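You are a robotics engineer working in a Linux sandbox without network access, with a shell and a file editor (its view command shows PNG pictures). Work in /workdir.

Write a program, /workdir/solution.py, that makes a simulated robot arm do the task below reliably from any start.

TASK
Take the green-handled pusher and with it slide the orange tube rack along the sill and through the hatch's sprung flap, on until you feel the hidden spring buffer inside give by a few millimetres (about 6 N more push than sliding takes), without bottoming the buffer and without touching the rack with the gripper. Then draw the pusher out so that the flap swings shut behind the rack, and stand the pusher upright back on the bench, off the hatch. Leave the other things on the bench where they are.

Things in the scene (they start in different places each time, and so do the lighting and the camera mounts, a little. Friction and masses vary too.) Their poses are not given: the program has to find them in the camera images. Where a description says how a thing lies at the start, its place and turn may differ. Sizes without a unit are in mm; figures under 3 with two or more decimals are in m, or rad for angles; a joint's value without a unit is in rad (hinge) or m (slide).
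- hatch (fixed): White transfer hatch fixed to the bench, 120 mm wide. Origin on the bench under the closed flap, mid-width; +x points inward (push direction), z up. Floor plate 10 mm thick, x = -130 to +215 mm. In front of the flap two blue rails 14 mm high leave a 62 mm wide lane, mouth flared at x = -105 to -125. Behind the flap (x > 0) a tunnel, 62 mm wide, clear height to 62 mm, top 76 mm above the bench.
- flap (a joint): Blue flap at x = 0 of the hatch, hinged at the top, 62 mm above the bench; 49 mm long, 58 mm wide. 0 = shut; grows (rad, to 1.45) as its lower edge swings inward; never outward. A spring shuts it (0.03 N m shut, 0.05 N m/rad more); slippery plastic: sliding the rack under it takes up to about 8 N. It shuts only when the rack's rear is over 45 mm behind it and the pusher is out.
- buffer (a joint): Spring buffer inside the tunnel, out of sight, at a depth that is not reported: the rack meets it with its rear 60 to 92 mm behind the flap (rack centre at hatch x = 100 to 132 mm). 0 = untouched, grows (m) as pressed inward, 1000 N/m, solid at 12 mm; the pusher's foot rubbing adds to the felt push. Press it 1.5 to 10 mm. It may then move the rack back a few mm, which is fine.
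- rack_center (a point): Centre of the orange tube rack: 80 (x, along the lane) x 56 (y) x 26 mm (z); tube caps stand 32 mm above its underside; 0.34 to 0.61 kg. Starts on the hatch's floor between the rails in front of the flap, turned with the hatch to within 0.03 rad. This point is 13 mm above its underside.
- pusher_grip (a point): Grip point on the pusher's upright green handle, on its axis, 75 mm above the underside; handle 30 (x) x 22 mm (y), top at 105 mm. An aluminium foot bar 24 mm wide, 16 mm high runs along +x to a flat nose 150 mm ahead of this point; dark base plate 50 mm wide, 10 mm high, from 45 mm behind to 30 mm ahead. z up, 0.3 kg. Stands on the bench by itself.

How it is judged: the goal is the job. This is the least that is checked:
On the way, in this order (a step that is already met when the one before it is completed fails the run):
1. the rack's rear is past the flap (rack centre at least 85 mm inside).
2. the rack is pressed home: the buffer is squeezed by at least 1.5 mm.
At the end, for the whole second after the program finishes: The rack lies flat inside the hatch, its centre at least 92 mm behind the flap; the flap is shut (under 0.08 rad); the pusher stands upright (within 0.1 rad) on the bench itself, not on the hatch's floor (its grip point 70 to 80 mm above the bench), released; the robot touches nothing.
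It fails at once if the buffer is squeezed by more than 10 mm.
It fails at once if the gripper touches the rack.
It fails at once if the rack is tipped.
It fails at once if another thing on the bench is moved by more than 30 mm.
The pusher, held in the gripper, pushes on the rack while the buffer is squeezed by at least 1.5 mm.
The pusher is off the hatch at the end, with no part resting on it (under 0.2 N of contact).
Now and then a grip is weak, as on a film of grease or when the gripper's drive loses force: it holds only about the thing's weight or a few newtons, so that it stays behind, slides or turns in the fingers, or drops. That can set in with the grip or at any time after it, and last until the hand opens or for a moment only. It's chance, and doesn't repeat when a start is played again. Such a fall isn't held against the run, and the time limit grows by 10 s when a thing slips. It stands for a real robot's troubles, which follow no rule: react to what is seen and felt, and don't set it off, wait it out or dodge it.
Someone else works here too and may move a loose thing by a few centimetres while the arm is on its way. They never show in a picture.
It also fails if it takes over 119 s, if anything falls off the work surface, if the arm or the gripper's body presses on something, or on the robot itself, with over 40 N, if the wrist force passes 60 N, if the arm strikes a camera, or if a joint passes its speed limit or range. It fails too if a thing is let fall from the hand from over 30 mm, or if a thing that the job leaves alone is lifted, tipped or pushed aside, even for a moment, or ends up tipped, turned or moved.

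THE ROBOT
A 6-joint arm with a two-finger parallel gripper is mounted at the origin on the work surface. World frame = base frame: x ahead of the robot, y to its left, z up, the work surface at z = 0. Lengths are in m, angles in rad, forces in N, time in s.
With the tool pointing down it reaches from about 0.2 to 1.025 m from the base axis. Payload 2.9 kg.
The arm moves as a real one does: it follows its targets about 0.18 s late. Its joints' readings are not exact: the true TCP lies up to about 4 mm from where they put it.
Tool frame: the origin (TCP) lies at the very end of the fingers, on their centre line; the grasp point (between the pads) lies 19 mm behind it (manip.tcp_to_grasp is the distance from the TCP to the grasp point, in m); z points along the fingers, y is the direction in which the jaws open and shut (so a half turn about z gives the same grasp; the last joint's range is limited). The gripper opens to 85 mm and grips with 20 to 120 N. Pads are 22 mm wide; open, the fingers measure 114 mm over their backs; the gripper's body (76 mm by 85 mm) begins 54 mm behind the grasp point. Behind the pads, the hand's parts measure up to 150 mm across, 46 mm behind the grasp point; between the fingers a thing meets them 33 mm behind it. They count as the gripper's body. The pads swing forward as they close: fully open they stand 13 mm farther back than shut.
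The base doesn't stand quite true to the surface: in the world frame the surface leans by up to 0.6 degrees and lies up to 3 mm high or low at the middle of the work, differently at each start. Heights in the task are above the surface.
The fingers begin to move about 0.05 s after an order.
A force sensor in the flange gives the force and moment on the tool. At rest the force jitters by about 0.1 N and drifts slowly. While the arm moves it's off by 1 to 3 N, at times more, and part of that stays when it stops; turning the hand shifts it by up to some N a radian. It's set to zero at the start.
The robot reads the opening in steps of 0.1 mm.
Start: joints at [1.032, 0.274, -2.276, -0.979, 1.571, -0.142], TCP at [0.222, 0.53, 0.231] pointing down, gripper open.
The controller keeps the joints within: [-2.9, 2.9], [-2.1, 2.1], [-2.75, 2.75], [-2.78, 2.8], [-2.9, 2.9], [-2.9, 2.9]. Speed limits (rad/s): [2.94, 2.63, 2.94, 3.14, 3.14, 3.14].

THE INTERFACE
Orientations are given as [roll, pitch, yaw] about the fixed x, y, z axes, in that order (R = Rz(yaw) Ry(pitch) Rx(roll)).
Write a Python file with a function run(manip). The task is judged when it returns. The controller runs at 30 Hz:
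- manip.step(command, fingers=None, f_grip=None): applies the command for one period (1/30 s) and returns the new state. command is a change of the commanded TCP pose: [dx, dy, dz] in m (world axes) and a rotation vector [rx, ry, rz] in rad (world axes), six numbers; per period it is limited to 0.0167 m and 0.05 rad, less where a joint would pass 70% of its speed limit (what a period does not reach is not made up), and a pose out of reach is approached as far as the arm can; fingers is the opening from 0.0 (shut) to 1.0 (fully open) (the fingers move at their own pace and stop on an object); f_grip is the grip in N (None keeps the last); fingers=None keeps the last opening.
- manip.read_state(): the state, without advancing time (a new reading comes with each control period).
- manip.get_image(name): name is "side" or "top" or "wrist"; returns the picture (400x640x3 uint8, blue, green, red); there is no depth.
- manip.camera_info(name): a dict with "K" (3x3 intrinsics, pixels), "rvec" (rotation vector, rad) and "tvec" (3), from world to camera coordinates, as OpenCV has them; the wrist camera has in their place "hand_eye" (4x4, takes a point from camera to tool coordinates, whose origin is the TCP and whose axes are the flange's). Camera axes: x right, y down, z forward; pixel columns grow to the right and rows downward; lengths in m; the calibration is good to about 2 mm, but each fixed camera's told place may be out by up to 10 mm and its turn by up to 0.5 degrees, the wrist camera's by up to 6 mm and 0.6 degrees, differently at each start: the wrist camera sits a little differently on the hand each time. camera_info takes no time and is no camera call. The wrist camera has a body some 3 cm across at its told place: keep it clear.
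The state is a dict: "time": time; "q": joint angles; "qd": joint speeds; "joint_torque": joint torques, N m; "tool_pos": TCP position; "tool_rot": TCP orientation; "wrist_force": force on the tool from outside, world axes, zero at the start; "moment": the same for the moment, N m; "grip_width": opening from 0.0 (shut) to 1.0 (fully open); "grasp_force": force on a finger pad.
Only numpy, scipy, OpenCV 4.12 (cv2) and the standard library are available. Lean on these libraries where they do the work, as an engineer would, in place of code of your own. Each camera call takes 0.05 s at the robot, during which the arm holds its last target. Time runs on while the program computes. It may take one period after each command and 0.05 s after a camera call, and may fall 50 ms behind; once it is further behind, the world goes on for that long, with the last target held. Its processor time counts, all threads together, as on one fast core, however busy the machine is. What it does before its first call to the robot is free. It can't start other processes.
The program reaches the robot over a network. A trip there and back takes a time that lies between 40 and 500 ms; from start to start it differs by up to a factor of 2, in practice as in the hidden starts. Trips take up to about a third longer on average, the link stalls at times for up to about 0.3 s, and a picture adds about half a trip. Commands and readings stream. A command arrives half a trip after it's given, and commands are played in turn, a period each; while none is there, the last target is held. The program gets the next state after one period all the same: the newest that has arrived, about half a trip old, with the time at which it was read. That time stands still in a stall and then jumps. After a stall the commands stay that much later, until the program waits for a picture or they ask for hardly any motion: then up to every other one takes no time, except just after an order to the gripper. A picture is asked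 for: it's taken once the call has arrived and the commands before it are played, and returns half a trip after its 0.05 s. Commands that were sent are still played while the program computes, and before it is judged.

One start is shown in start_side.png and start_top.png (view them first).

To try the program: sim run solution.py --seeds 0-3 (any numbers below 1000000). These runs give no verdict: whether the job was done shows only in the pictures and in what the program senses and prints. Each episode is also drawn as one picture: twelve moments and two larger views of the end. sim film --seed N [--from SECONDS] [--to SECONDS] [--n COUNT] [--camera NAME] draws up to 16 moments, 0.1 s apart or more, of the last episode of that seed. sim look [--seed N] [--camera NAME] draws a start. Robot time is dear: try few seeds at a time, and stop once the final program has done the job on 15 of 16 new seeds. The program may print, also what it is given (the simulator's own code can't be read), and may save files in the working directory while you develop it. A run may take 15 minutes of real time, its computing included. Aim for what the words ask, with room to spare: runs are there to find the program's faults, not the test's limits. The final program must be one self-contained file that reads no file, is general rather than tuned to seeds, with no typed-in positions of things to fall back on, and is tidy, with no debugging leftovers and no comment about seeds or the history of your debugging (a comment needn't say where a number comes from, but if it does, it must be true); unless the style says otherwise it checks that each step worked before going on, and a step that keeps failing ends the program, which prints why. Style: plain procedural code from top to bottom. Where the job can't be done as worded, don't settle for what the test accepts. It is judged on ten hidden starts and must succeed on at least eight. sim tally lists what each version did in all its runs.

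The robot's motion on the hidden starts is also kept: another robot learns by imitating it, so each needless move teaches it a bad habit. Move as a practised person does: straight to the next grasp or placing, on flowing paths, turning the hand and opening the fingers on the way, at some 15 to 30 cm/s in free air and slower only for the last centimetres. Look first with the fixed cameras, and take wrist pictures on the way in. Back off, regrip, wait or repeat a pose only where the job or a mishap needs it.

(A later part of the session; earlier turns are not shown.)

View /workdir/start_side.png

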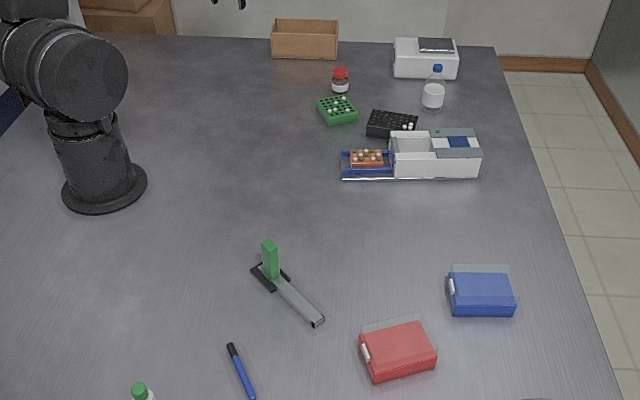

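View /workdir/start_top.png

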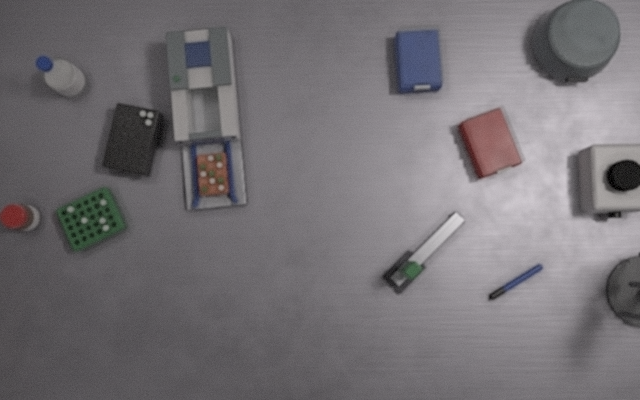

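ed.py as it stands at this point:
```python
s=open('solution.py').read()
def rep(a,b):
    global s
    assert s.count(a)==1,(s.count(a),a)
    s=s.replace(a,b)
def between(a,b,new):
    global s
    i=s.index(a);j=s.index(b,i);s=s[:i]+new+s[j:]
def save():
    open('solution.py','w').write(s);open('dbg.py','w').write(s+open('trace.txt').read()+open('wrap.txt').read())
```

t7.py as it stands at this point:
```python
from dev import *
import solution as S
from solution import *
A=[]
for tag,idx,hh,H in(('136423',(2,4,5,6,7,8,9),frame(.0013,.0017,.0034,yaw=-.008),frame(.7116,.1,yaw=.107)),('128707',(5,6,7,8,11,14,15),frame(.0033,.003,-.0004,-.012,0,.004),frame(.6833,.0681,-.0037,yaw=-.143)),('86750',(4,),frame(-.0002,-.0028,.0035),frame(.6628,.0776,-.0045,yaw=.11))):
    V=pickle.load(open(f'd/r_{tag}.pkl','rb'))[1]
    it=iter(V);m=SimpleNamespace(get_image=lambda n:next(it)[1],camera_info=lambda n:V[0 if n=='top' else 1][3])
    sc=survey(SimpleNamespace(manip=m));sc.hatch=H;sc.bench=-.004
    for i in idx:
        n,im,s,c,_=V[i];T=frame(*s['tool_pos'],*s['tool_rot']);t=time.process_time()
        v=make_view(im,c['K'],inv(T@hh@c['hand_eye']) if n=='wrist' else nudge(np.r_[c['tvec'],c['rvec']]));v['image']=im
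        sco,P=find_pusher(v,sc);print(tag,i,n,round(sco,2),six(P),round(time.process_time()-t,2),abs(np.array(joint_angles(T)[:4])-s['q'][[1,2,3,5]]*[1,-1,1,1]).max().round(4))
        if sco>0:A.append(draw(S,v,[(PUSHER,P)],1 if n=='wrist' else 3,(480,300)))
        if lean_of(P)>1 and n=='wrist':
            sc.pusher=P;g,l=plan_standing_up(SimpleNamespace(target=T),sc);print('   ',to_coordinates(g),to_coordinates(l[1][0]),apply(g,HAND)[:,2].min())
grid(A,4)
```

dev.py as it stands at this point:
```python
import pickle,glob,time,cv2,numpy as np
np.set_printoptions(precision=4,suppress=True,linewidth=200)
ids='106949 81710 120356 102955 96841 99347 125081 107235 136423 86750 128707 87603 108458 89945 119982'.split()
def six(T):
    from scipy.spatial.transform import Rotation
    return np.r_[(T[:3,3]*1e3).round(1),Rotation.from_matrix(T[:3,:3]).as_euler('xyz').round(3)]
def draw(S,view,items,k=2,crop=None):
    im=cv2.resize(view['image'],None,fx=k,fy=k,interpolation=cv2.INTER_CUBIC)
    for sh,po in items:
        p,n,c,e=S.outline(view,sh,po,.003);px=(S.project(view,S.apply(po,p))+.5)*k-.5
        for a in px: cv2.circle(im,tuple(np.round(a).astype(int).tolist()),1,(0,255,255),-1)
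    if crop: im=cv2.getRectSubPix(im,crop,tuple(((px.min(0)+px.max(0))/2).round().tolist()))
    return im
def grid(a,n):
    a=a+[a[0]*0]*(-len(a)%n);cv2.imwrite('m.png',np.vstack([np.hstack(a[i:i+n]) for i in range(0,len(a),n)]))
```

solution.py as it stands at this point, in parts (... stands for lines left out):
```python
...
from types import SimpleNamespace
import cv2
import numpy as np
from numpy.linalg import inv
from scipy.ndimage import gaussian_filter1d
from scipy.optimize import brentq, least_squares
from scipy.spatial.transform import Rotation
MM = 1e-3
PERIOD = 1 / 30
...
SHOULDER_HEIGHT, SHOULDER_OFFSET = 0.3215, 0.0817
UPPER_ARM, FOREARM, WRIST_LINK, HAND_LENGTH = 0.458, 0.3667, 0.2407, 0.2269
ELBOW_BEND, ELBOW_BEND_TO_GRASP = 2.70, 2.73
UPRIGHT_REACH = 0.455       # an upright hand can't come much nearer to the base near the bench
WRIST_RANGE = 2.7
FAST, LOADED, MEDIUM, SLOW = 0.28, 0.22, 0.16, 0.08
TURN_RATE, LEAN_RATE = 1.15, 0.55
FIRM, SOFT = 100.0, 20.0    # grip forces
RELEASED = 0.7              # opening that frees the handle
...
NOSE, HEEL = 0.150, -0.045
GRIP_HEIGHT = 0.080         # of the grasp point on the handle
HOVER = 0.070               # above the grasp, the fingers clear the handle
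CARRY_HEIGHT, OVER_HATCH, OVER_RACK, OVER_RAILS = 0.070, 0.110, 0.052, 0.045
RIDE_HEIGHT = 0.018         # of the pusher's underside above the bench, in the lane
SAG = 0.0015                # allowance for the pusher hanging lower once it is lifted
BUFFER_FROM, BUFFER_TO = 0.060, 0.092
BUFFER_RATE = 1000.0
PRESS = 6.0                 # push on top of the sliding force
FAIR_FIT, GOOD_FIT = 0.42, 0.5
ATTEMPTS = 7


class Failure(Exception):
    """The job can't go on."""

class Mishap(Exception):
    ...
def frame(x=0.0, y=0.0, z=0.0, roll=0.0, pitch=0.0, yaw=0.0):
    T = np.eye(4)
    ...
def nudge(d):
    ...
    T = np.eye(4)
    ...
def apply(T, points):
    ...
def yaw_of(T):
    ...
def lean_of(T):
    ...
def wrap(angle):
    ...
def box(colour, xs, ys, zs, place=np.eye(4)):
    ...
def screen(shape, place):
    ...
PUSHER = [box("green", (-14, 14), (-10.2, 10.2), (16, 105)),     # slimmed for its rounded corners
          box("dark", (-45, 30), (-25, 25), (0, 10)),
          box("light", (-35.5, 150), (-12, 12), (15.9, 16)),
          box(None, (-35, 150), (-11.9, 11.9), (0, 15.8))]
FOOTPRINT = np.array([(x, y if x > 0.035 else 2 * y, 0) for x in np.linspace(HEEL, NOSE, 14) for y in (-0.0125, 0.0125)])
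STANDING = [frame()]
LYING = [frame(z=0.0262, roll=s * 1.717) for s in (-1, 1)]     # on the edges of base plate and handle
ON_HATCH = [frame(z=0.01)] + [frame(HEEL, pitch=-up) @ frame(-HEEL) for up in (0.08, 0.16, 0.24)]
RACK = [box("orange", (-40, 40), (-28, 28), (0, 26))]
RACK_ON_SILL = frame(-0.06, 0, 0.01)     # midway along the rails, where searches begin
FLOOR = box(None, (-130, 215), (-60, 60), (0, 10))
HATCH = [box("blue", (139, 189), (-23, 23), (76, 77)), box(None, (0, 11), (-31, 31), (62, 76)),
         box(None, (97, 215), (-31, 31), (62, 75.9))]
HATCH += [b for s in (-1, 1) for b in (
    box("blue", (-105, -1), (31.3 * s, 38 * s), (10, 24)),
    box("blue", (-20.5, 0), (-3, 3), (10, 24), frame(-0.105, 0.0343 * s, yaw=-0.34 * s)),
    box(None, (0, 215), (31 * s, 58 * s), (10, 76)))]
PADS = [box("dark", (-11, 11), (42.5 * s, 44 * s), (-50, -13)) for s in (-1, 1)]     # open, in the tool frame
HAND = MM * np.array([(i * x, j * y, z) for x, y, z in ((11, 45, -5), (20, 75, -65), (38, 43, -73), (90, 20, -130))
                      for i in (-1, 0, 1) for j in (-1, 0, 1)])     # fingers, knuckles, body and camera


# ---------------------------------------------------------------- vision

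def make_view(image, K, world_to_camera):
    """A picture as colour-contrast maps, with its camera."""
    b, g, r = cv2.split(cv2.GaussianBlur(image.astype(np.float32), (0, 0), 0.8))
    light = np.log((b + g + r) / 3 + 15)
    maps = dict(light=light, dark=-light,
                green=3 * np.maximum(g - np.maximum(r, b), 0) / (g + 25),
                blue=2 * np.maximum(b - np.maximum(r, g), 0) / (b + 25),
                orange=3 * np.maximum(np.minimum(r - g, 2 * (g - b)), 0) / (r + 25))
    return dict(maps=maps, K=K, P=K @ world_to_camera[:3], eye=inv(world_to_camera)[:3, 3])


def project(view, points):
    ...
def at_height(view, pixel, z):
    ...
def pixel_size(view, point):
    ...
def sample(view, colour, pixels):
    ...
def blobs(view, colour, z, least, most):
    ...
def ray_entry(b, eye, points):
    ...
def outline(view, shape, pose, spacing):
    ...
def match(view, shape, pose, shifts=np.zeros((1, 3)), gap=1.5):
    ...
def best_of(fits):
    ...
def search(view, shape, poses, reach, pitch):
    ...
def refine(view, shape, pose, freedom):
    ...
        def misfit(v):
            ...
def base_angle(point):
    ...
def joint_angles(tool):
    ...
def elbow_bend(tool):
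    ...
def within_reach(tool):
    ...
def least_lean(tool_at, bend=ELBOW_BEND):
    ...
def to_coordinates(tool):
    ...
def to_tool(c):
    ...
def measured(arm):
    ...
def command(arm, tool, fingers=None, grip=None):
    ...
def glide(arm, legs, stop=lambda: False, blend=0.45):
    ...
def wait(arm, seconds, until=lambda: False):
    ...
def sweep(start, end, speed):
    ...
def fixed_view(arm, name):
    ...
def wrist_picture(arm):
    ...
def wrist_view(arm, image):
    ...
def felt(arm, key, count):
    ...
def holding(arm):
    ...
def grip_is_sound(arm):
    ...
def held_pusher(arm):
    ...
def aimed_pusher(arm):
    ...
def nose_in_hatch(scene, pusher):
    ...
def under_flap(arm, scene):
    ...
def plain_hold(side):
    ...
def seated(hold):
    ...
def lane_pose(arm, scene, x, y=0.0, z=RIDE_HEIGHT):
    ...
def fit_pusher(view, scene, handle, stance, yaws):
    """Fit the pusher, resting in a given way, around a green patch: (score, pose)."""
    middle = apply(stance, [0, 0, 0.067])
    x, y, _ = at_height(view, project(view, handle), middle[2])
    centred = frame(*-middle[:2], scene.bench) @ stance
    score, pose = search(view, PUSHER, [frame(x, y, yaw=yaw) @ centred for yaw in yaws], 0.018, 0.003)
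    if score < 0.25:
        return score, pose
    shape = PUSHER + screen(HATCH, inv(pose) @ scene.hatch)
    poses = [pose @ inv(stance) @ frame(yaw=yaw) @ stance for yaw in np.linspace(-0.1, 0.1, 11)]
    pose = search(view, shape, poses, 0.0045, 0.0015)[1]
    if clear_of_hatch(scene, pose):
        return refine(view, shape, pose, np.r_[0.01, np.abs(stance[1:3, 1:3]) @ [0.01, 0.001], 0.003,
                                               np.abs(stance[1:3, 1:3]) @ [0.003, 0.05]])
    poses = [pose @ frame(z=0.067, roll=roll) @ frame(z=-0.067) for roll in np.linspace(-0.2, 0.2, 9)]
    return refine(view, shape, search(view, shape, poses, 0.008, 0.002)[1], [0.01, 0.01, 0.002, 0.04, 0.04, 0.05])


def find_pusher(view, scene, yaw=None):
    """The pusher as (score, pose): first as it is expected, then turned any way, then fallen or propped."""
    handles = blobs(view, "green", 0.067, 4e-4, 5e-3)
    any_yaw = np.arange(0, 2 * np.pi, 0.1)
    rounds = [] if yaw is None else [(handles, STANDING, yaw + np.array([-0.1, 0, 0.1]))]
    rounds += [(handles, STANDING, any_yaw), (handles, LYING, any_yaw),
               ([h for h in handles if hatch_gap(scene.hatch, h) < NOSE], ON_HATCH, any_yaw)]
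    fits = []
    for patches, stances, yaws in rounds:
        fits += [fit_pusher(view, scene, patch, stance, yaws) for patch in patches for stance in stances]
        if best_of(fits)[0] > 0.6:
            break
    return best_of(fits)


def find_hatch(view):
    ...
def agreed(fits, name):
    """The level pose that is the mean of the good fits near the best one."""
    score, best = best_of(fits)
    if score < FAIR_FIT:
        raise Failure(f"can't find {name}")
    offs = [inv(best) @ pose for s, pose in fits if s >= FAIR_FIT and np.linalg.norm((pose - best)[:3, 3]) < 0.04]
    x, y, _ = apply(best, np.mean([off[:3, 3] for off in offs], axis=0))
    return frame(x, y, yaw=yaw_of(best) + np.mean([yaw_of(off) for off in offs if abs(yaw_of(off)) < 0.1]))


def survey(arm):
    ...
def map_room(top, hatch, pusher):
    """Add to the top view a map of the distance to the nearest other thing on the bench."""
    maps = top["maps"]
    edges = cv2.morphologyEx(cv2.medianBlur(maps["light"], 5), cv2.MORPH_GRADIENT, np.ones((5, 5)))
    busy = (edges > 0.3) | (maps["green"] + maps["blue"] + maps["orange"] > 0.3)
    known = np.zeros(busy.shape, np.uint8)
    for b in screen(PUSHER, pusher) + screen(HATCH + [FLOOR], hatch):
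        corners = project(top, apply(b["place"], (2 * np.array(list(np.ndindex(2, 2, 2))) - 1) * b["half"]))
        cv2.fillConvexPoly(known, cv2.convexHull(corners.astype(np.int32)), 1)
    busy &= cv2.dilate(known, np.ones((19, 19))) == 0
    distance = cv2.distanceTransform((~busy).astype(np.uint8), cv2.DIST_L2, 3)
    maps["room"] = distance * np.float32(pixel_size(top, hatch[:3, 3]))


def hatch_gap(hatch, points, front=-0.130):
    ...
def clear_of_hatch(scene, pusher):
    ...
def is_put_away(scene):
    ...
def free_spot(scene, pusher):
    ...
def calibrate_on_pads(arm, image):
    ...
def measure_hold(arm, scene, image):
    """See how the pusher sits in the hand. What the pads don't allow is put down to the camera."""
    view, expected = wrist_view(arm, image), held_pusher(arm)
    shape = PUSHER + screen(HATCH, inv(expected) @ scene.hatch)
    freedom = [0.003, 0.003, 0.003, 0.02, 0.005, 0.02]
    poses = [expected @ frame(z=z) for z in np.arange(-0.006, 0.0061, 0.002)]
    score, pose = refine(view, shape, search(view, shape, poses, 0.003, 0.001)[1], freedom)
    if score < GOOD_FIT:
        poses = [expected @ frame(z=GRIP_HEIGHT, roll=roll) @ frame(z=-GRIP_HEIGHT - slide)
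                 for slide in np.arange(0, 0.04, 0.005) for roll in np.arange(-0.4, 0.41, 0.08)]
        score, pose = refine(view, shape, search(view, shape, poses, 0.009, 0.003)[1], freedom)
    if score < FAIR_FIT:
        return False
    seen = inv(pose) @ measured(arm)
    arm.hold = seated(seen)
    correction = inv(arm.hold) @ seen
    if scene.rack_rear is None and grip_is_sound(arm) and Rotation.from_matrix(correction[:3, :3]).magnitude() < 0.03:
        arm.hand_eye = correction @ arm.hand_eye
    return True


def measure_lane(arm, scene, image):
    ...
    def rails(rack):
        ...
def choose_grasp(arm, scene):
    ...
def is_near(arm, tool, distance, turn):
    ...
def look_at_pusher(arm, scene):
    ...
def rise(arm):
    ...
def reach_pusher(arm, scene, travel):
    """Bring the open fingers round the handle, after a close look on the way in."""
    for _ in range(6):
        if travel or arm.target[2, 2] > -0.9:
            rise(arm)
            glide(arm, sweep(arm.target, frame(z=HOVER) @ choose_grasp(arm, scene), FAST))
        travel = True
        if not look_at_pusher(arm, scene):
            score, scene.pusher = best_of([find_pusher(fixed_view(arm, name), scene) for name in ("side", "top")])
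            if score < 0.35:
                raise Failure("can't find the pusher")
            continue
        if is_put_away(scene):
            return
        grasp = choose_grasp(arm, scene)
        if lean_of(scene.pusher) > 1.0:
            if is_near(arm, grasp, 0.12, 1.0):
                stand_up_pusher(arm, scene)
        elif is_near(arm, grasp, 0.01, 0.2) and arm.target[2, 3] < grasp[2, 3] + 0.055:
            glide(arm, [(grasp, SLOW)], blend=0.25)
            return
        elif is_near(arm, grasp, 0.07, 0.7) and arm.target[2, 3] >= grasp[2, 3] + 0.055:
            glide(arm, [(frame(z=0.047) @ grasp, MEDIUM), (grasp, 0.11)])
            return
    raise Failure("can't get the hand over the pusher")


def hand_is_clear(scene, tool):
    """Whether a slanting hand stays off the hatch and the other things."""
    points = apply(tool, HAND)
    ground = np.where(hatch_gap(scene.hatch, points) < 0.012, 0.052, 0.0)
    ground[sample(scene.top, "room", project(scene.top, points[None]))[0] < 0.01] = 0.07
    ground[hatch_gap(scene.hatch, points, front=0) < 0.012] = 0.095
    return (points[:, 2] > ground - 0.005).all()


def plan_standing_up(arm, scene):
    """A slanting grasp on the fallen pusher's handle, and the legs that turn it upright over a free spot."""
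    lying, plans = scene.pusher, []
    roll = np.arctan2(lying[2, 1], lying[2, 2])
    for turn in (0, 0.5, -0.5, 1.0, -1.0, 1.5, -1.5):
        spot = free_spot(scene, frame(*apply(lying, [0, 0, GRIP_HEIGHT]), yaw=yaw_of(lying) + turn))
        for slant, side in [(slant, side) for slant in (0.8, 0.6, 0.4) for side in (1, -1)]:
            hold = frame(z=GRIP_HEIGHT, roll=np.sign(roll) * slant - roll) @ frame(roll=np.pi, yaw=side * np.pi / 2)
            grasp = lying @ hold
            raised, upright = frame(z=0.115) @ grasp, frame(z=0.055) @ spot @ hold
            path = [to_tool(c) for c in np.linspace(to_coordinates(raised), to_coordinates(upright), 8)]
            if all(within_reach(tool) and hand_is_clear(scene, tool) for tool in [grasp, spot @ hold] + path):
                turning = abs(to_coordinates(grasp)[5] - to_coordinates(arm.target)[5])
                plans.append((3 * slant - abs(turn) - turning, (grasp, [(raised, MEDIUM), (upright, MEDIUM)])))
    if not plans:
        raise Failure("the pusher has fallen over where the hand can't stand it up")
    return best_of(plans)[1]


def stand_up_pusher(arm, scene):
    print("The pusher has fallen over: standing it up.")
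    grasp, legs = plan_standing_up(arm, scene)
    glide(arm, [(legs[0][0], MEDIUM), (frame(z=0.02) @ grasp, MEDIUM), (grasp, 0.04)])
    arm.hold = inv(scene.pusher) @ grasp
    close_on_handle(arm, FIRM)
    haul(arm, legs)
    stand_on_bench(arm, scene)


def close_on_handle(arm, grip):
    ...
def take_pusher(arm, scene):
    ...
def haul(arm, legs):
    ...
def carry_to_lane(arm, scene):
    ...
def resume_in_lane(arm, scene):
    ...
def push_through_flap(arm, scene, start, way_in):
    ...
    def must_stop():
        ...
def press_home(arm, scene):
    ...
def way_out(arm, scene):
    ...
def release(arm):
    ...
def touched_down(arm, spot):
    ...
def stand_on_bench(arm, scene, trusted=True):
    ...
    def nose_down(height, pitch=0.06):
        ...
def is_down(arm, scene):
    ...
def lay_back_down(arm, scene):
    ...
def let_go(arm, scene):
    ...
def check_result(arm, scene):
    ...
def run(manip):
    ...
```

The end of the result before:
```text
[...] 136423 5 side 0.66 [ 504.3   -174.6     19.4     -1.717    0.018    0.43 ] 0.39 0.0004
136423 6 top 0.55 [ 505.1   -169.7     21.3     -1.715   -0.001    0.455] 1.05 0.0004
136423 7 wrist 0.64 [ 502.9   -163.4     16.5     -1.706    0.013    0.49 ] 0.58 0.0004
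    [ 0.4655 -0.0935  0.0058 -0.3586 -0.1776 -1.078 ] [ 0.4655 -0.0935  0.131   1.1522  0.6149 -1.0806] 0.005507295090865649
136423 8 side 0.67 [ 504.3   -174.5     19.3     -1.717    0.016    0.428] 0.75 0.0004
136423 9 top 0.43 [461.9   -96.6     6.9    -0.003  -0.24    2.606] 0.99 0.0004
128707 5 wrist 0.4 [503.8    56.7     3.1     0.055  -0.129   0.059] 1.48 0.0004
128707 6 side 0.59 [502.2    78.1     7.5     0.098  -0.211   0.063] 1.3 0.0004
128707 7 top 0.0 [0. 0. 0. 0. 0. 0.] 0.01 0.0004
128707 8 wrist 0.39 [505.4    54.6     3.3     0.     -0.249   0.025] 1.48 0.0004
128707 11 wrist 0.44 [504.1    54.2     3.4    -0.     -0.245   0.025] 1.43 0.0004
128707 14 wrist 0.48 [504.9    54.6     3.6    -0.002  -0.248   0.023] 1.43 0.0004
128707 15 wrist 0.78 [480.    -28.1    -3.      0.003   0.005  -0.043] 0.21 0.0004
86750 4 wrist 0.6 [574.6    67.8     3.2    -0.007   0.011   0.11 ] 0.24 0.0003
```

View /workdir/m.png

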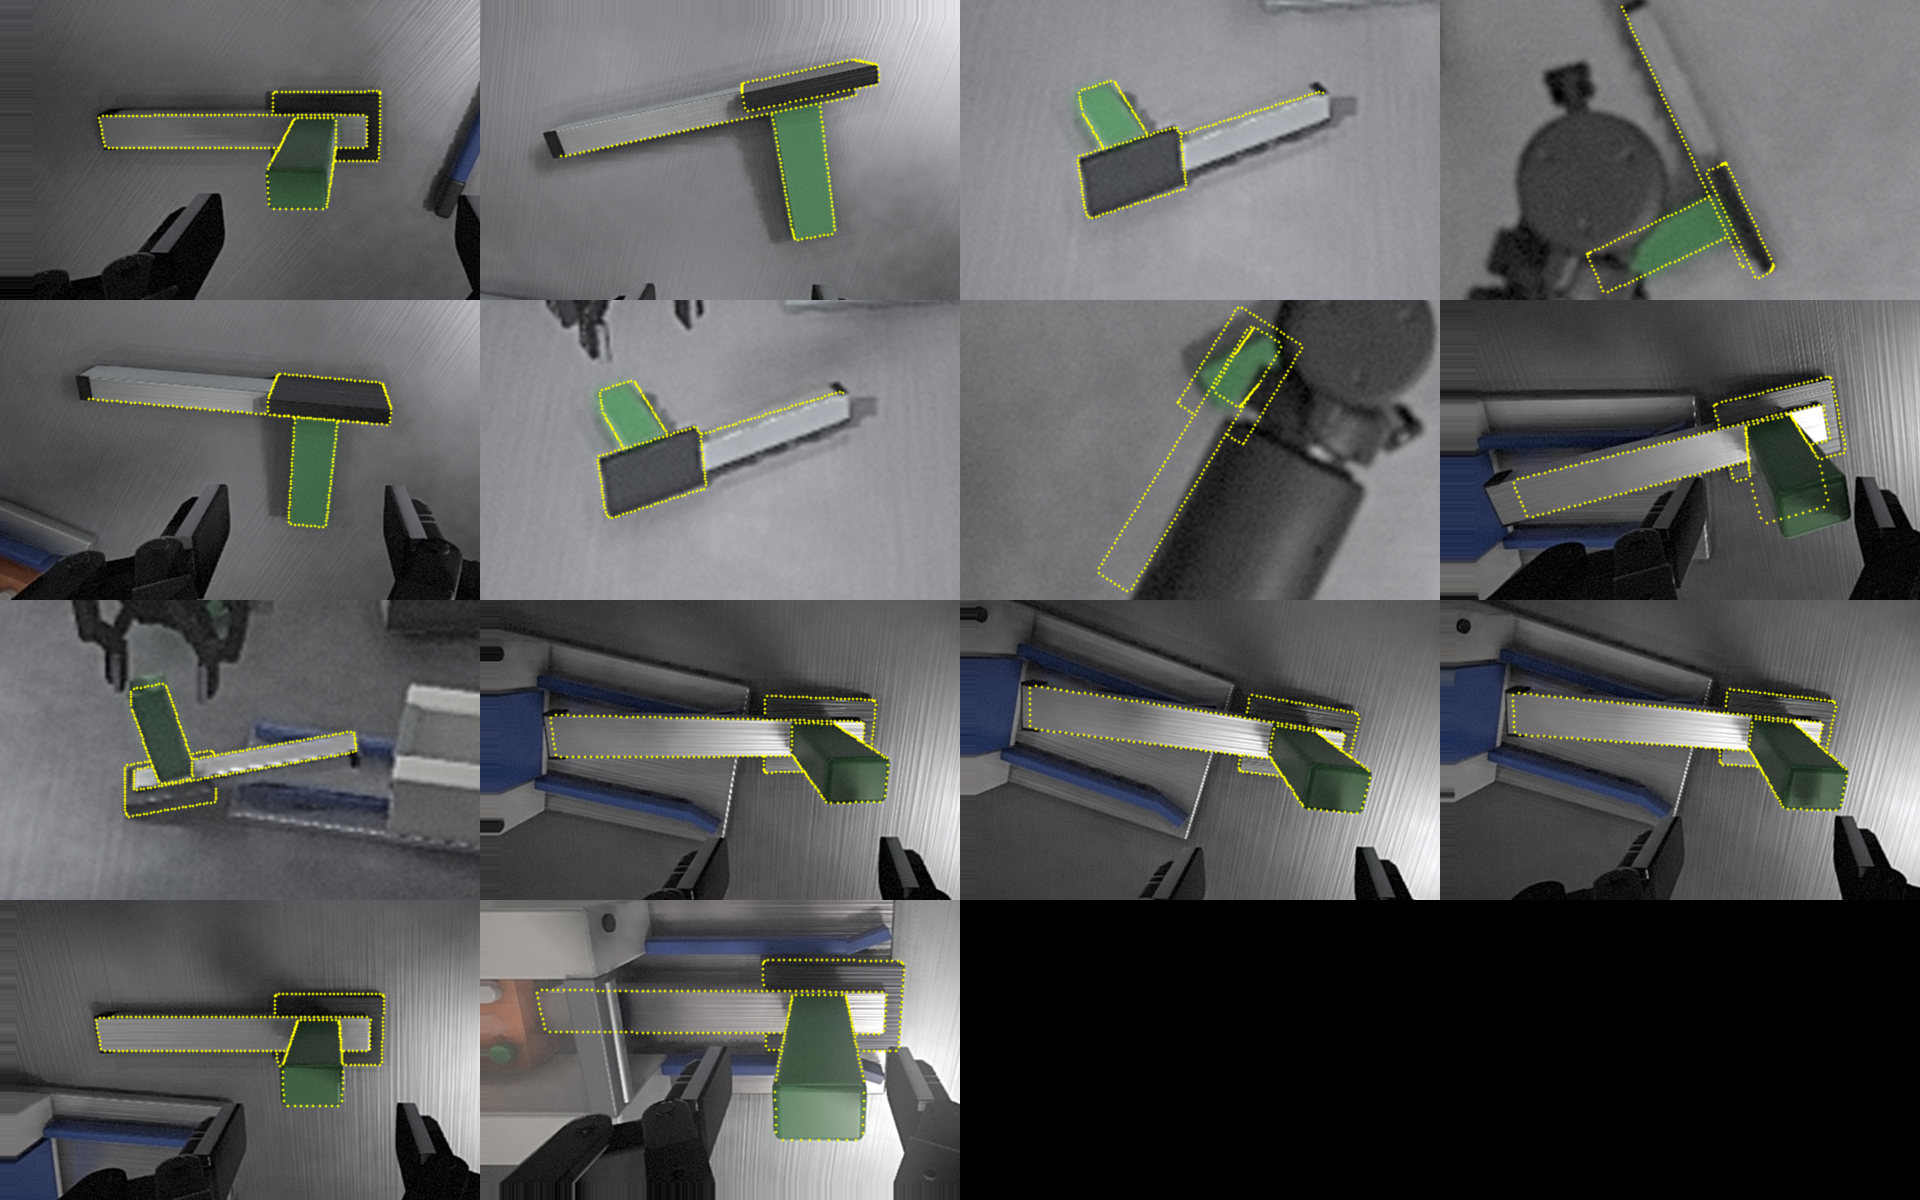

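```bash
cd /workdir; python3 - <<'E'
from ed import *
between("    poses = [pose @ frame(z=0.067, roll=roll)","\n\ndef find_pusher",'''    poses = [pose @ frame(z=0.03, roll=roll, pitch=pitch) @ frame(z=-0.03)
             for roll in np.linspace(-0.18, 0.18, 7) for pitch in (-0.04, 0, 0.04)]
    freedom = [0.01, 0.01, 0.002, 0.04, 0.04, 0.05]
    pose = refine(view, shape, search(view, shape, poses, 0.008, 0.002)[1], freedom)[1]
    return refine(view, shape, pose, freedom)
''')
rep("    if score < 0.25:\n        return score, pose","    if score < 0.2:\n        return score, pose")
between("        return refine(view, shape, pose, np.r_[0.01","    poses = [pose @ frame(z=0.03",'''        upright = np.abs(stance[:3, :3])     # free to slide and turn on the bench, but hardly to leave it
        return refine(view, shape, pose, np.r_[upright @ [0.01, 0.01, 0.001], upright @ [0.003, 0.003, 0.05]])
''')
rep('''            hold = frame(z=GRIP_HEIGHT, roll=np.sign(roll) * slant - roll) @ frame(roll=np.pi, yaw=side * np.pi / 2)
            grasp = lying @ hold
''','''            grasp = (lying @ frame(z=GRIP_HEIGHT, roll=np.sign(roll) * slant - roll)
                     @ frame(roll=np.pi, yaw=side * np.pi / 2))
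            grasp[2, 3] = max(grasp[2, 3], scene.bench + 0.009 + 0.011 * np.sin(slant))     # pads off the bench
            hold = inv(lying) @ grasp
''')
save()
E
OMP_NUM_THREADS=1 python3 t7.py
(cat solution.py trace.txt; echo "PLAN={'136423':('carry_to_lane',1.4,'drop'),'89945':('carry_to_lane',1.0,'drop'),'108458':('push_through_flap',1.5,'drop')};LOADED=.3"; cat inject.txt wrap.txt) > inj.py; sim run inj.py --seeds 8;sim run inj.py --seeds 12-13
```

```text
136423 2 wrist 0.73 [ 539.3   -363.6     -6.       0.004    0.003    0.705] 0.2 0.0003
136423 4 wrist 0.68 [ 504.8   -164.3     20.2     -1.712    0.008    0.493] 0.53 0.0004
    [ 0.4672 -0.0945  0.0093 -0.3561 -0.1823 -1.0762] [ 0.4673 -0.0948  0.131   1.1559  0.6209 -1.0779] 0.009228979620094791
136423 5 side 0.66 [ 504.3   -174.6     19.4     -1.717    0.018    0.43 ] 0.36 0.0004
136423 6 top 0.55 [ 505.1   -169.7     21.3     -1.715   -0.001    0.455] 0.96 0.0004
136423 7 wrist 0.64 [ 502.9   -163.4     16.5     -1.706    0.013    0.49 ] 0.53 0.0004
    [ 0.4655 -0.0935  0.0093 -0.3586 -0.1776 -1.078 ] [ 0.4671 -0.0966  0.1305  1.1522  0.6149 -1.0806] 0.009025295918597964
136423 8 side 0.67 [ 504.3   -174.5     19.3     -1.717    0.016    0.428] 0.73 0.0004
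136423 9 top 0.43 [462.7   -96.      6.8    -0.023  -0.24    2.611] 1.0 0.0004
128707 5 wrist 0.31 [498.1    68.8     1.      0.093  -0.147  -0.103] 1.61 0.0004
128707 6 side 0.58 [502.1    78.      7.3     0.079  -0.207   0.067] 1.37 0.0004
128707 7 top 0.0 [0. 0. 0. 0. 0. 0.] 0.01 0.0004
128707 8 wrist 0.38 [505.3    54.7     3.     -0.001  -0.247   0.025] 1.74 0.0004
128707 11 wrist 0.43 [504.1    54.3     3.     -0.001  -0.245   0.025] 1.67 0.0004
128707 14 wrist 0.48 [504.8    54.6     3.6    -0.002  -0.245   0.024] 1.62 0.0004
128707 15 wrist 0.78 [480.    -28.1    -3.      0.003   0.005  -0.043] 0.17 0.0004
86750 4 wrist 0.61 [574.7    67.7     3.5    -0.006   0.01    0.11 ] 0.23 0.0003
seed 8: ran (38.78 s, 1.02 s of it while the program computed)
  peaks (forces smoothed over 0.04 s; joint_speed as a share of its limit): {'wrist_N': 14.24, 'joint_speed': 0.33}; upsets: ['pusher was moved 16 mm at 5.4 s']
  printed:
    0.0 survey [0.75 0.79 0.77 0.79] 530.5 -388.3 0.0 | 0.000 0.000 0.693  H 711.6 100.0 0.0 | 0.000 0.000 0.107
    6.6 look_at_pusher [0.81 0.73] 539.4 -363.6 -5.7 | 0.005 0.004 0.703  he 1.2 1.6 3.5 | 0.000 0.000 -0.007
    inject drop
    At 10.6 s: the grip gave way.
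    13.2 look_at_pusher [] 503.2 -20.2 70.0 | 0.001 0.000 0.214  he 1.2 1.6 3.5 | -0.000 0.000 -0.007
    16.7 look_at_pusher [0.8] 520.6 -161.1 -6.6 | 0.007 0.002 0.463  he 1.2 1.6 3.5 | 0.000 0.000 -0.007
    21.3 measure_hold [0.68] -0.0 1.1 -2.6 | 0.011 0.000 0.000  he 1.2 1.0 3.5 | -0.002 -0.000 -0.010
    21.3 measure_lane [0.77] 708.4 117.1 -5.2 | 0.000 0.000 0.122 rear -106 pickz -6.6
    Buffer felt: 5.1 N over sliding, the rack's rear 93 mm inside.
    34.8 stand_on_bench [] 524.0 -6.3 -6.0 | 0.000 0.000 0.122 q3min -2.701 q6max 1.50
    36.6 look_at_pusher [0.83] 526.3 -7.0 -5.0 | 0.005 0.003 0.123  he 1.2 1.0 3.5 | -0.002 -0.000 -0.010
    Done: the rack is home, the flap is shut and the pusher stands on the bench.
    tag 136423
seed 8 drawn, picture: /workdir/pics/film_31_8.png
1 run
seed 12: ran (30.05 s, 0.82 s of it while the program computed)
  peaks (forces smoothed over 0.04 s; joint_speed as a share of its limit): {'wrist_N': 20.33, 'joint_speed': 0.23}
  printed:
    0.0 survey [0.7  0.78 0.8  0.88] 551.4 -256.8 0.0 | 0.000 0.000 -0.307  H 663.3 42.5 0.0 | 0.000 0.000 -0.121
    6.1 look_at_pusher [0.81 0.83] 555.7 -261.0 -3.7 | -0.001 0.000 -0.304  he -2.2 -0.1 5.8 | -0.000 0.000 -0.002
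    11.1 measure_hold [0.7] 0.0 -0.5 -0.2 | -0.008 0.000 0.000  he -2.2 -0.5 5.8 | -0.006 -0.000 -0.005
    11.1 measure_lane [0.8] 664.8 41.2 -1.7 | 0.000 0.000 -0.121 rear -93 pickz -3.9
    inject drop
    At 13.8 s: the grip gave way.
    15.3 look_at_pusher [0.69 0.69] 539.7 55.9 4.7 | -0.003 -0.002 -0.124  he -2.2 -0.5 5.8 | -0.006 -0.000 -0.005
    Buffer felt: 5.1 N over sliding, the rack's rear 77 mm inside.
    26.1 stand_on_bench [] 480.3 164.3 -5.5 | 0.000 0.000 -0.121 q3min -2.702 q6max 1.84
    27.9 look_at_pusher [0.84] 482.8 168.0 -4.4 | -0.004 -0.005 -0.117  he -2.2 -0.5 5.8 | -0.006 -0.000 -0.005
    Done: the rack is home, the flap is shut and the pusher stands on the bench.
    tag 108458
seed 13: ran (33.94 s, 0.88 s of it while the program computed)
  peaks (forces smoothed over 0.04 s; joint_speed as a share of its limit): {'wrist_N': 19.92, 'joint_speed': 0.25}; upsets: ['pusher was moved 32 mm at 5.0 s']
  printed:
    0.0 survey [0.6  0.77 0.82 0.86] 498.1 -352.4 0.0 | 0.000 0.000 0.197  H 717.3 38.9 0.0 | 0.000 0.000 -0.105
    6.5 look_at_pusher [0.76 0.83] 481.0 -380.4 -5.1 | 0.005 0.002 0.211  he -0.1 -3.4 4.5 | -0.000 0.000 -0.001
    inject drop
    At 10.1 s: the grip gave way.
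    12.7 look_at_pusher [0.77] 485.4 -283.9 -5.9 | 0.001 0.001 0.090  he -0.1 -3.4 4.5 | 0.000 0.000 -0.001
    14.6 look_at_pusher [0.85] 485.6 -282.9 -4.6 | 0.007 -0.000 0.093  he -0.1 -3.4 4.5 | -0.000 0.000 -0.001
    19.4 measure_hold [0.72] 0.0 -0.1 -1.0 | 0.006 0.000 0.000  he -0.1 -3.3 4.5 | 0.004 -0.000 0.001
    19.4 measure_lane [0.78] 713.4 38.6 -2.6 | 0.000 0.000 -0.090 rear -91 pickz -5.0
    Buffer felt: 5.1 N over sliding, the rack's rear 66 mm inside.
    30.0 stand_on_bench [] 525.2 156.0 -4.6 | 0.000 0.000 -0.090 q3min -2.664 q6max 2.58
    31.8 look_at_pusher [0.81] 527.4 158.2 -2.7 | 0.006 0.004 -0.092  he -0.1 -3.3 4.5 | 0.004 -0.000 0.001
    Done: the rack is home, the flap is shut and the pusher stands on the bench.
    tag 89945
seed 12 drawn, picture: /workdir/pics/film_33_12.png
seed 13 drawn, picture: /workdir/pics/film_33_13.png
2 run
```

```bash
cd /workdir; python3 - <<'E'
from ed import *
rep('''    if score < FAIR_FIT:
        return False
    scene.pusher = pose''','''    if score < (FAIR_FIT if clear_of_hatch(scene, pose) else WEAK_FIT):
        return False
    scene.pusher = pose''')
rep("if score < 0.35:","if score < WEAK_FIT:")
rep("FAIR_FIT, GOOD_FIT = 0.42, 0.5","WEAK_FIT, FAIR_FIT, GOOD_FIT = 0.36, 0.42, 0.5")
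save()
E
(cat solution.py trace.txt; cat <<'E'
_c=carry_to_lane;_n=[]
def carry_to_lane(arm,scene):
    if _n:return _c(arm,scene)
    _n.append(1);P=aimed_pusher(arm);s=-1 if P[0,3]>.5 else 1
    glide(arm,[(frame(z=.03)@arm.target,.15),(frame(0,.03 if s<0 else .12,.035)@P@frame(roll=s*1.0)@arm.hold,.15)]);release(arm);wait(arm,.5);rise(arm)
    glide(arm,[(frame(0,.1,.07)@P@arm.hold,.15)]);raise Mishap('injected topple')
E
cat wrap.txt) > inj.py; sim run inj.py --seeds 13-14
```

```text
seed 13: ran (18.24 s, 1.25 s of it while the program computed)
  peaks (forces smoothed over 0.04 s; joint_speed as a share of its limit): {'wrist_N': 20.28, 'joint_speed': 0.3}; upsets: ['pusher was moved 32 mm at 5.0 s']
  printed:
    0.0 survey [0.6  0.77 0.82 0.86] 498.1 -352.4 0.0 | 0.000 0.000 0.197  H 717.3 38.9 0.0 | 0.000 0.000 -0.105
    6.5 look_at_pusher [0.76 0.83] 481.0 -380.4 -5.2 | 0.005 0.002 0.210  he -0.1 -3.4 4.6 | -0.000 0.000 -0.000
    At 15.2 s: injected topple.
    16.2 look_at_pusher [0.29 0.29 0.4  0.8 ] 488.0 -291.8 18.0 | 1.720 0.007 0.211  he -0.1 -3.4 4.6 | -0.000 0.000 -0.000
    The pusher has fallen over: standing it up.
    Stopped: the pusher has fallen over where the hand can't stand it up.
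    tag 89945
seed 14: stopped at 10.07 s: the arm or the gripper's body pressed on something with over 40 N (arm forearm on table_c0) (10.07 s, 0.57 s of it while the program computed)
  peaks (forces smoothed over 0.04 s; joint_speed as a share of its limit): {'wrist_N': 10.73, 'joint_speed': 0.35}
  printed:
    0.0 survey [0.72 0.83 0.81 0.89] 527.1 -267.1 0.0 | 0.000 0.000 0.429  H 630.9 -43.8 0.0 | 0.000 0.000 0.151
    5.6 look_at_pusher [0.77 0.72] 528.4 -265.2 -4.8 | -0.003 0.002 0.431  he 2.2 -2.0 3.1 | -0.000 -0.000 0.001
    tag 119982
seed 13 drawn, picture: /workdir/pics/film_35_13.png
seed 14 drawn, picture: /workdir/pics/film_35_14.png
2 run
```

```bash
cd /workdir; cat > t8.py <<'E'
from dev import *
import solution as S,os
from solution import *
if os.path.exists('d/r_119982.pkl'):
  L,V,_=pickle.load(open('d/r_119982.pkl','rb'))
  for l in L[-25::6]:
    s=l[3];T=frame(*s['tool_pos'],*s['tool_rot']);print(s['time'],np.array(joint_angles(T)),to_coordinates(T))
P=frame(.5284,-.2652,-.004,yaw=.431)
for r in(.6,.8,1):print(r,np.array(joint_angles(frame(0,.03,.035)@P@frame(roll=-r)@plain_hold(1))))
V=pickle.load(open('d/r_89945.pkl','rb'))[1]
it=iter(V);m=SimpleNamespace(get_image=lambda n:next(it)[1],camera_info=lambda n:V[0 if n=='top' else 1][3])
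sc=survey(SimpleNamespace(manip=m));sc.bench=-.005
ly=frame(.488,-.2918,.018,1.72,.007,.211)
for sl in(.8,.6,.4):
  for sd in(1,-1):
    h=frame(z=.08,roll=sl-1.72)@frame(roll=np.pi,yaw=sd*np.pi/2);g=ly@h;print(sl,sd,np.array(joint_angles(g)),hand_is_clear(sc,g))
    for t in(0,-.5,-1,-1.5):
      sp=free_spot(sc,frame(*g[:3,3],yaw=.211+t));print('     ',t,six(sp),np.array(joint_angles(sp@h)),hand_is_clear(sc,sp@h))
grid([V[0][1],cv2.cvtColor(np.clip(sc.top['maps']['room']*4000,0,255).astype('u1'),8),V[-1][1]],2)
E
python3 t8.py
```

View /workdir/m.png

```text
9.1583 [ 1.1055  2.4431 -2.3669 -2.4992  0.1903] [ 0.5215 -0.228   0.0811 -0.4402 -0.2103  2.0021]
9.3583 [ 1.2192  2.429  -2.538  -2.4882  0.1586] [ 0.5168 -0.2184  0.0773 -0.5368 -0.2503  2.0035]
9.5583 [ 1.3255  2.3881 -2.6816 -2.4848  0.1244] [ 0.5151 -0.2102  0.0748 -0.6367 -0.297   2.0036]
9.7583 [ 1.4087  2.3261 -2.7653 -2.4813  0.0914] [ 0.5171 -0.2013  0.0702 -0.7338 -0.3308  2.0024]
9.9583 [ 1.4495  2.2428 -2.7783 -2.4716  0.0644] [ 0.5313 -0.191   0.0713 -0.8297 -0.3625  1.9949]
0.6 [ 1.2174  2.4513 -2.5519 -2.46    0.1631]
0.8 [ 1.4123  2.3527 -2.7922 -2.4732  0.0961]
1 [ 1.5758  2.1844 -2.9508 -2.5321  0.0205]
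0.8 1 [ 0.8682  1.617  -0.1717 -2.7917  0.327 ] False
      0 [ 539.4   -341.2     -5.       0.       0.       0.211] [ 1.382   2.0744 -2.578  -2.5022  0.0588] True
      -0.5 [ 521.6   -311.7     -5.       0.       0.      -0.289] [ 1.0539  2.2339 -1.8311 -1.7144  0.1851] True
      -1 [ 448.2   -284.1     -5.       0.       0.      -0.789] [ 0.6867  2.2194 -0.8761 -0.98    0.3191] True
      -1.5 [ 523.7   -363.6     -5.       0.       0.      -1.289] [ 0.8018  1.5811 -0.077  -0.568   0.3739] True
0.8 -1 [ 0.8682  1.617  -0.1717  0.3499  0.327 ] False
      0 [ 539.4   -341.2     -5.       0.       0.       0.211] [ 1.382   2.0744 -2.578   0.6394  0.0588] True
      -0.5 [ 521.6   -311.7     -5.       0.       0.      -0.289] [ 1.0539  2.2339 -1.8311  1.4272  0.1851] True
      -1 [ 448.2   -284.1     -5.       0.       0.      -0.789] [ 0.6867  2.2194 -0.8761  2.1616  0.3191] True
      -1.5 [ 523.7   -363.6     -5.       0.       0.      -1.289] [ 0.8018  1.5811 -0.077   2.5736  0.3739] True
0.6 1 [ 0.8146  1.8053 -0.5058 -2.7155  0.3178] False
      0 [ 539.4   -341.2     -5.       0.       0.       0.211] [ 1.5317  1.8815 -2.737  -2.6189 -0.0139] True
      -0.5 [ 521.6   -311.7     -5.       0.       0.      -0.289] [ 1.1458  2.1913 -1.8629 -1.6782  0.1506] True
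      -1 [ 448.2   -284.1     -5.       0.       0.      -0.789] [ 0.6947  2.0928 -0.514  -0.7698  0.3294] True
      -1.5 [ 523.7   -363.6     -5.       0.       0.      -1.289] [ 0.9014  1.3596  0.2785 -0.4137  0.3722] True
0.6 -1 [ 0.8146  1.8053 -0.5058  0.4261  0.3178] False
      0 [ 539.4   -341.2     -5.       0.       0.       0.211] [ 1.5317  1.8815 -2.737   0.5227 -0.0139] True
      -0.5 [ 521.6   -311.7     -5.       0.       0.      -0.289] [ 1.1458  2.1913 -1.8629  1.4634  0.1506] True
      -1 [ 448.2   -284.1     -5.       0.       0.      -0.789] [ 0.6947  2.0928 -0.514   2.3718  0.3294] True
      -1.5 [ 523.7   -363.6     -5.       0.       0.      -1.289] [0.9014 1.3596 0.2785 2.7279 0.3722] True
0.4 1 [ 0.803   1.9636 -0.8423 -2.6475  0.2984] False
      0 [ 539.4   -341.2     -5.       0.       0.       0.211] [ 1.6741  1.6033 -2.8636 -2.8088 -0.0891] True
      -0.5 [ 521.6   -311.7     -5.       0.       0.      -0.289] [ 1.2439  2.1357 -1.8882 -1.6528  0.1122] True
      -1 [ 448.2   -284.1     -5.       0.       0.      -0.789] [ 0.7448  1.8867 -0.0262 -0.4792  0.3382] True
      -1.5 [ 523.7   -363.6     -5.       0.       0.      -1.289] [ 1.0483  1.0743  0.6747 -0.2386  0.3579] True
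0.4 -1 [ 0.803   1.9636 -0.8423  0.4941  0.2984] False
      0 [ 539.4   -341.2     -5.       0.       0.       0.211] [ 1.6741  1.6033 -2.8636  0.3328 -0.0891] True
      -0.5 [ 521.6   -311.7     -5.       0.       0.      -0.289] [ 1.2439  2.1357 -1.8882  1.4888  0.1122] True
      -1 [ 448.2   -284.1     -5.       0.       0.      -0.789] [ 0.7448  1.8867 -0.0262  2.6624  0.3382] True
      -1.5 [ 523.7   -363.6     -5.       0.       0.      -1.289] [1.0483 1.0743 0.6747 2.903  0.3579] True
```

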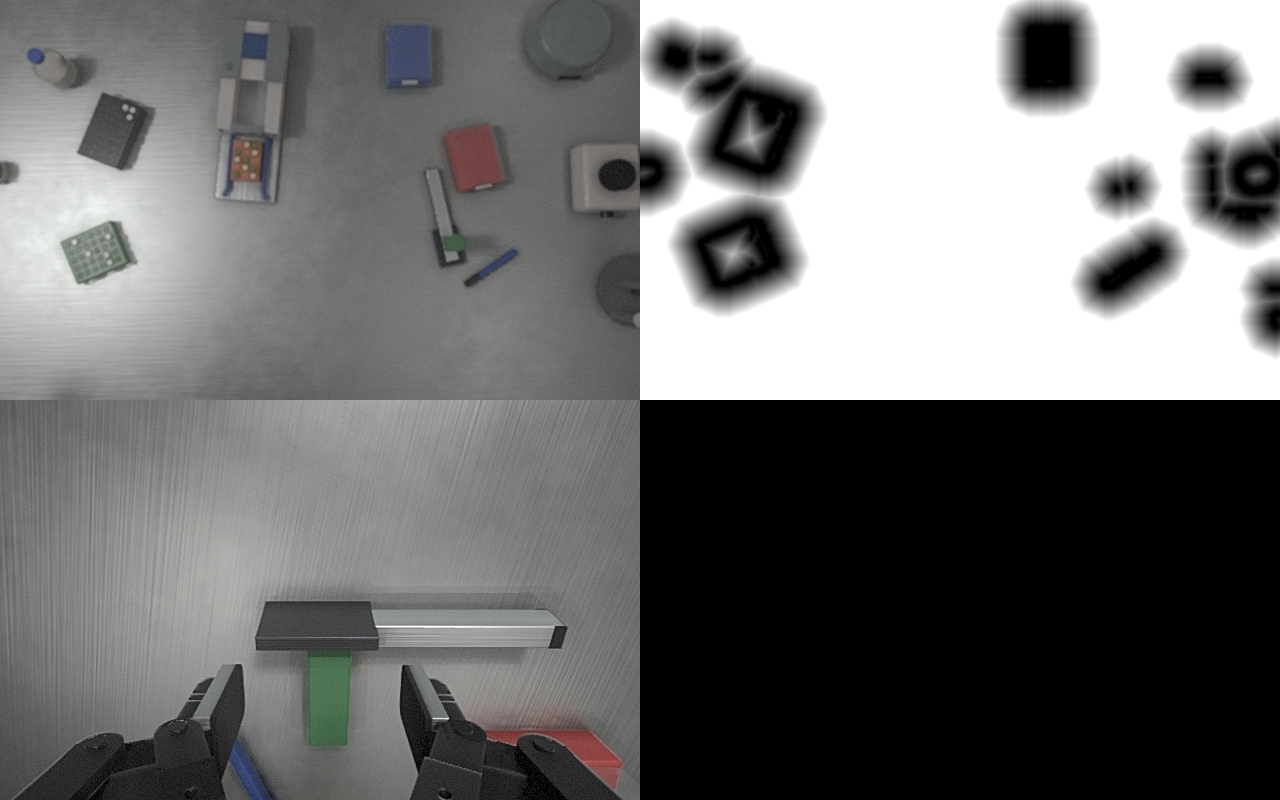

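```bash
cd /workdir; python3 - <<'E'
from ed import *
rep('''    maps = dict(light=light, dark=-light,
''','''    most, least = np.maximum(np.maximum(b, g), r), np.minimum(np.minimum(b, g), r)
    maps = dict(light=light, dark=-light, vivid=(most - least) / (most + 25),
''')
rep('(maps["green"] + maps["blue"] + maps["orange"] > 0.3)','(maps["vivid"] > 0.2)')
rep("points[None]))[0] < 0.01]","points[None]))[0] < 0.005]")
rep("((11, 45, -5),","((11, 40, -5),")
rep('''    glide(arm, [(legs[0][0], MEDIUM)''','''    command(arm, arm.target, 0.6)
    glide(arm, [(legs[0][0], MEDIUM)''')
save()
E
(cat solution.py trace.txt; cat <<'E'
_c=carry_to_lane;_n=[]
def carry_to_lane(arm,scene):
    if _n:return _c(arm,scene)
    _n.append(1);P=aimed_pusher(arm);s=-1 if P[0,3]>.5 else 1
    Q=frame(.52,-.27,P[2,3],yaw=-.55) if s<0 else frame(.52,-.17,P[2,3],yaw=.2)
    T=frame(z=.028)@Q@frame(roll=s*1.0)@arm.hold;assert within_reach(T),joint_angles(T)
    glide(arm,[(frame(z=.07)@arm.target,.2),(frame(z=.07)@Q@arm.hold,.2),(T,.15)]);release(arm);rise(arm)
    glide(arm,[(frame(0,.05,.07)@Q@arm.hold,.15)]);raise Mishap('injected topple')
E
cat wrap.txt) > inj.py; sim run inj.py --seeds 13-14
```

```text
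seed 13: ran (10.26 s, 0.64 s of it while the program computed)
  peaks (forces smoothed over 0.04 s; joint_speed as a share of its limit): {'wrist_N': 19.6, 'joint_speed': 0.25}; upsets: ['pusher was moved 32 mm at 4.9 s']
  printed:
    0.0 survey [0.6  0.77 0.82 0.86] 498.1 -352.4 0.0 | 0.000 0.000 0.197  H 717.3 38.9 0.0 | 0.000 0.000 -0.105
    6.5 look_at_pusher [0.76 0.83] 481.0 -380.4 -5.0 | 0.005 0.002 0.212  he -0.1 -3.4 4.4 | -0.000 0.000 -0.002
    Traceback (most recent call last):
      File "/workdir/inj.py", line 991, in run
        try:_run(w)
            ~~~~^^^
      File "/workdir/inj.py", line 940, in run
        start, way_in = resume_in_lane(arm, scene) if under_flap(arm, scene) else carry_to_lane(arm, scene)
                                                                                  ~~~~~~~~~~~~~^^^^^^^^^^^^
      File "/workdir/inj.py", line 975, in carry_to_lane
        T=frame(z=.028)@Q@frame(roll=s*1.0)@arm.hold;assert within_reach(T),joint_angles(T)
                                                            ~~~~~~~~~~~~^^^
    AssertionError: (np.float64(0.7581106150737988), np.float64(1.7094747228103448), np.float64(-0.0029171402213454822), np.float64(-2.762914906142594), np.float64(0.36755787879620944))
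    
    tag 89945
seed 14: ran (49.25 s, 1.91 s of it while the program computed)
  peaks (forces smoothed over 0.04 s; joint_speed as a share of its limit): {'wrist_N': 19.66, 'joint_speed': 0.42}
  printed:
    0.0 survey [0.72 0.83 0.81 0.89] 527.1 -267.1 0.0 | 0.000 0.000 0.429  H 630.9 -43.8 0.0 | 0.000 0.000 0.151
    5.6 look_at_pusher [0.78 0.72] 528.4 -265.3 -4.7 | -0.003 0.002 0.432  he 2.2 -2.0 3.0 | -0.000 -0.000 0.001
    At 14.5 s: injected topple.
    15.2 look_at_pusher [0.19 0.32 0.32 0.5  0.38 0.31 0.32 0.24 0.28 0.28 0.24 0.26] 537.9 -240.8 23.6 | -1.725 -0.006 -0.551  he 2.2 -2.0 3.0 | -0.000 0.000 0.001
    The pusher has fallen over: standing it up.
    26.6 stand_on_bench [] 568.9 -190.5 -2.4 | 0.000 0.000 -0.551 q3min -2.638 q6max 2.61
    30.9 look_at_pusher [0.76] 567.6 -189.5 -4.9 | -0.000 0.001 -0.539  he 2.2 -2.0 3.0 | -0.000 -0.000 0.001
    35.0 measure_hold [0.68] 0.0 -1.5 -2.4 | -0.004 0.000 0.000  he 2.2 -1.6 3.0 | 0.002 0.000 -0.001
    35.0 measure_lane [0.54] 633.1 -39.8 -4.6 | 0.000 0.000 0.152 rear -89 pickz -6.4
    Buffer felt: 4.8 N over sliding, the rack's rear 85 mm inside.
    45.7 stand_on_bench [] 452.5 -168.6 -5.1 | 0.000 0.000 0.152 q3min -2.703 q6max 2.61
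    47.4 look_at_pusher [0.73] 453.7 -169.3 -4.6 | -0.000 0.000 0.152  he 2.2 -1.6 3.0 | 0.002 0.000 -0.001
    Done: the rack is home, the flap is shut and the pusher stands on the bench.
    tag 119982
seed 13 drawn, picture: /workdir/pics/film_37_13.png
seed 14 drawn, picture: /workdir/pics/film_37_14.png
2 run
```

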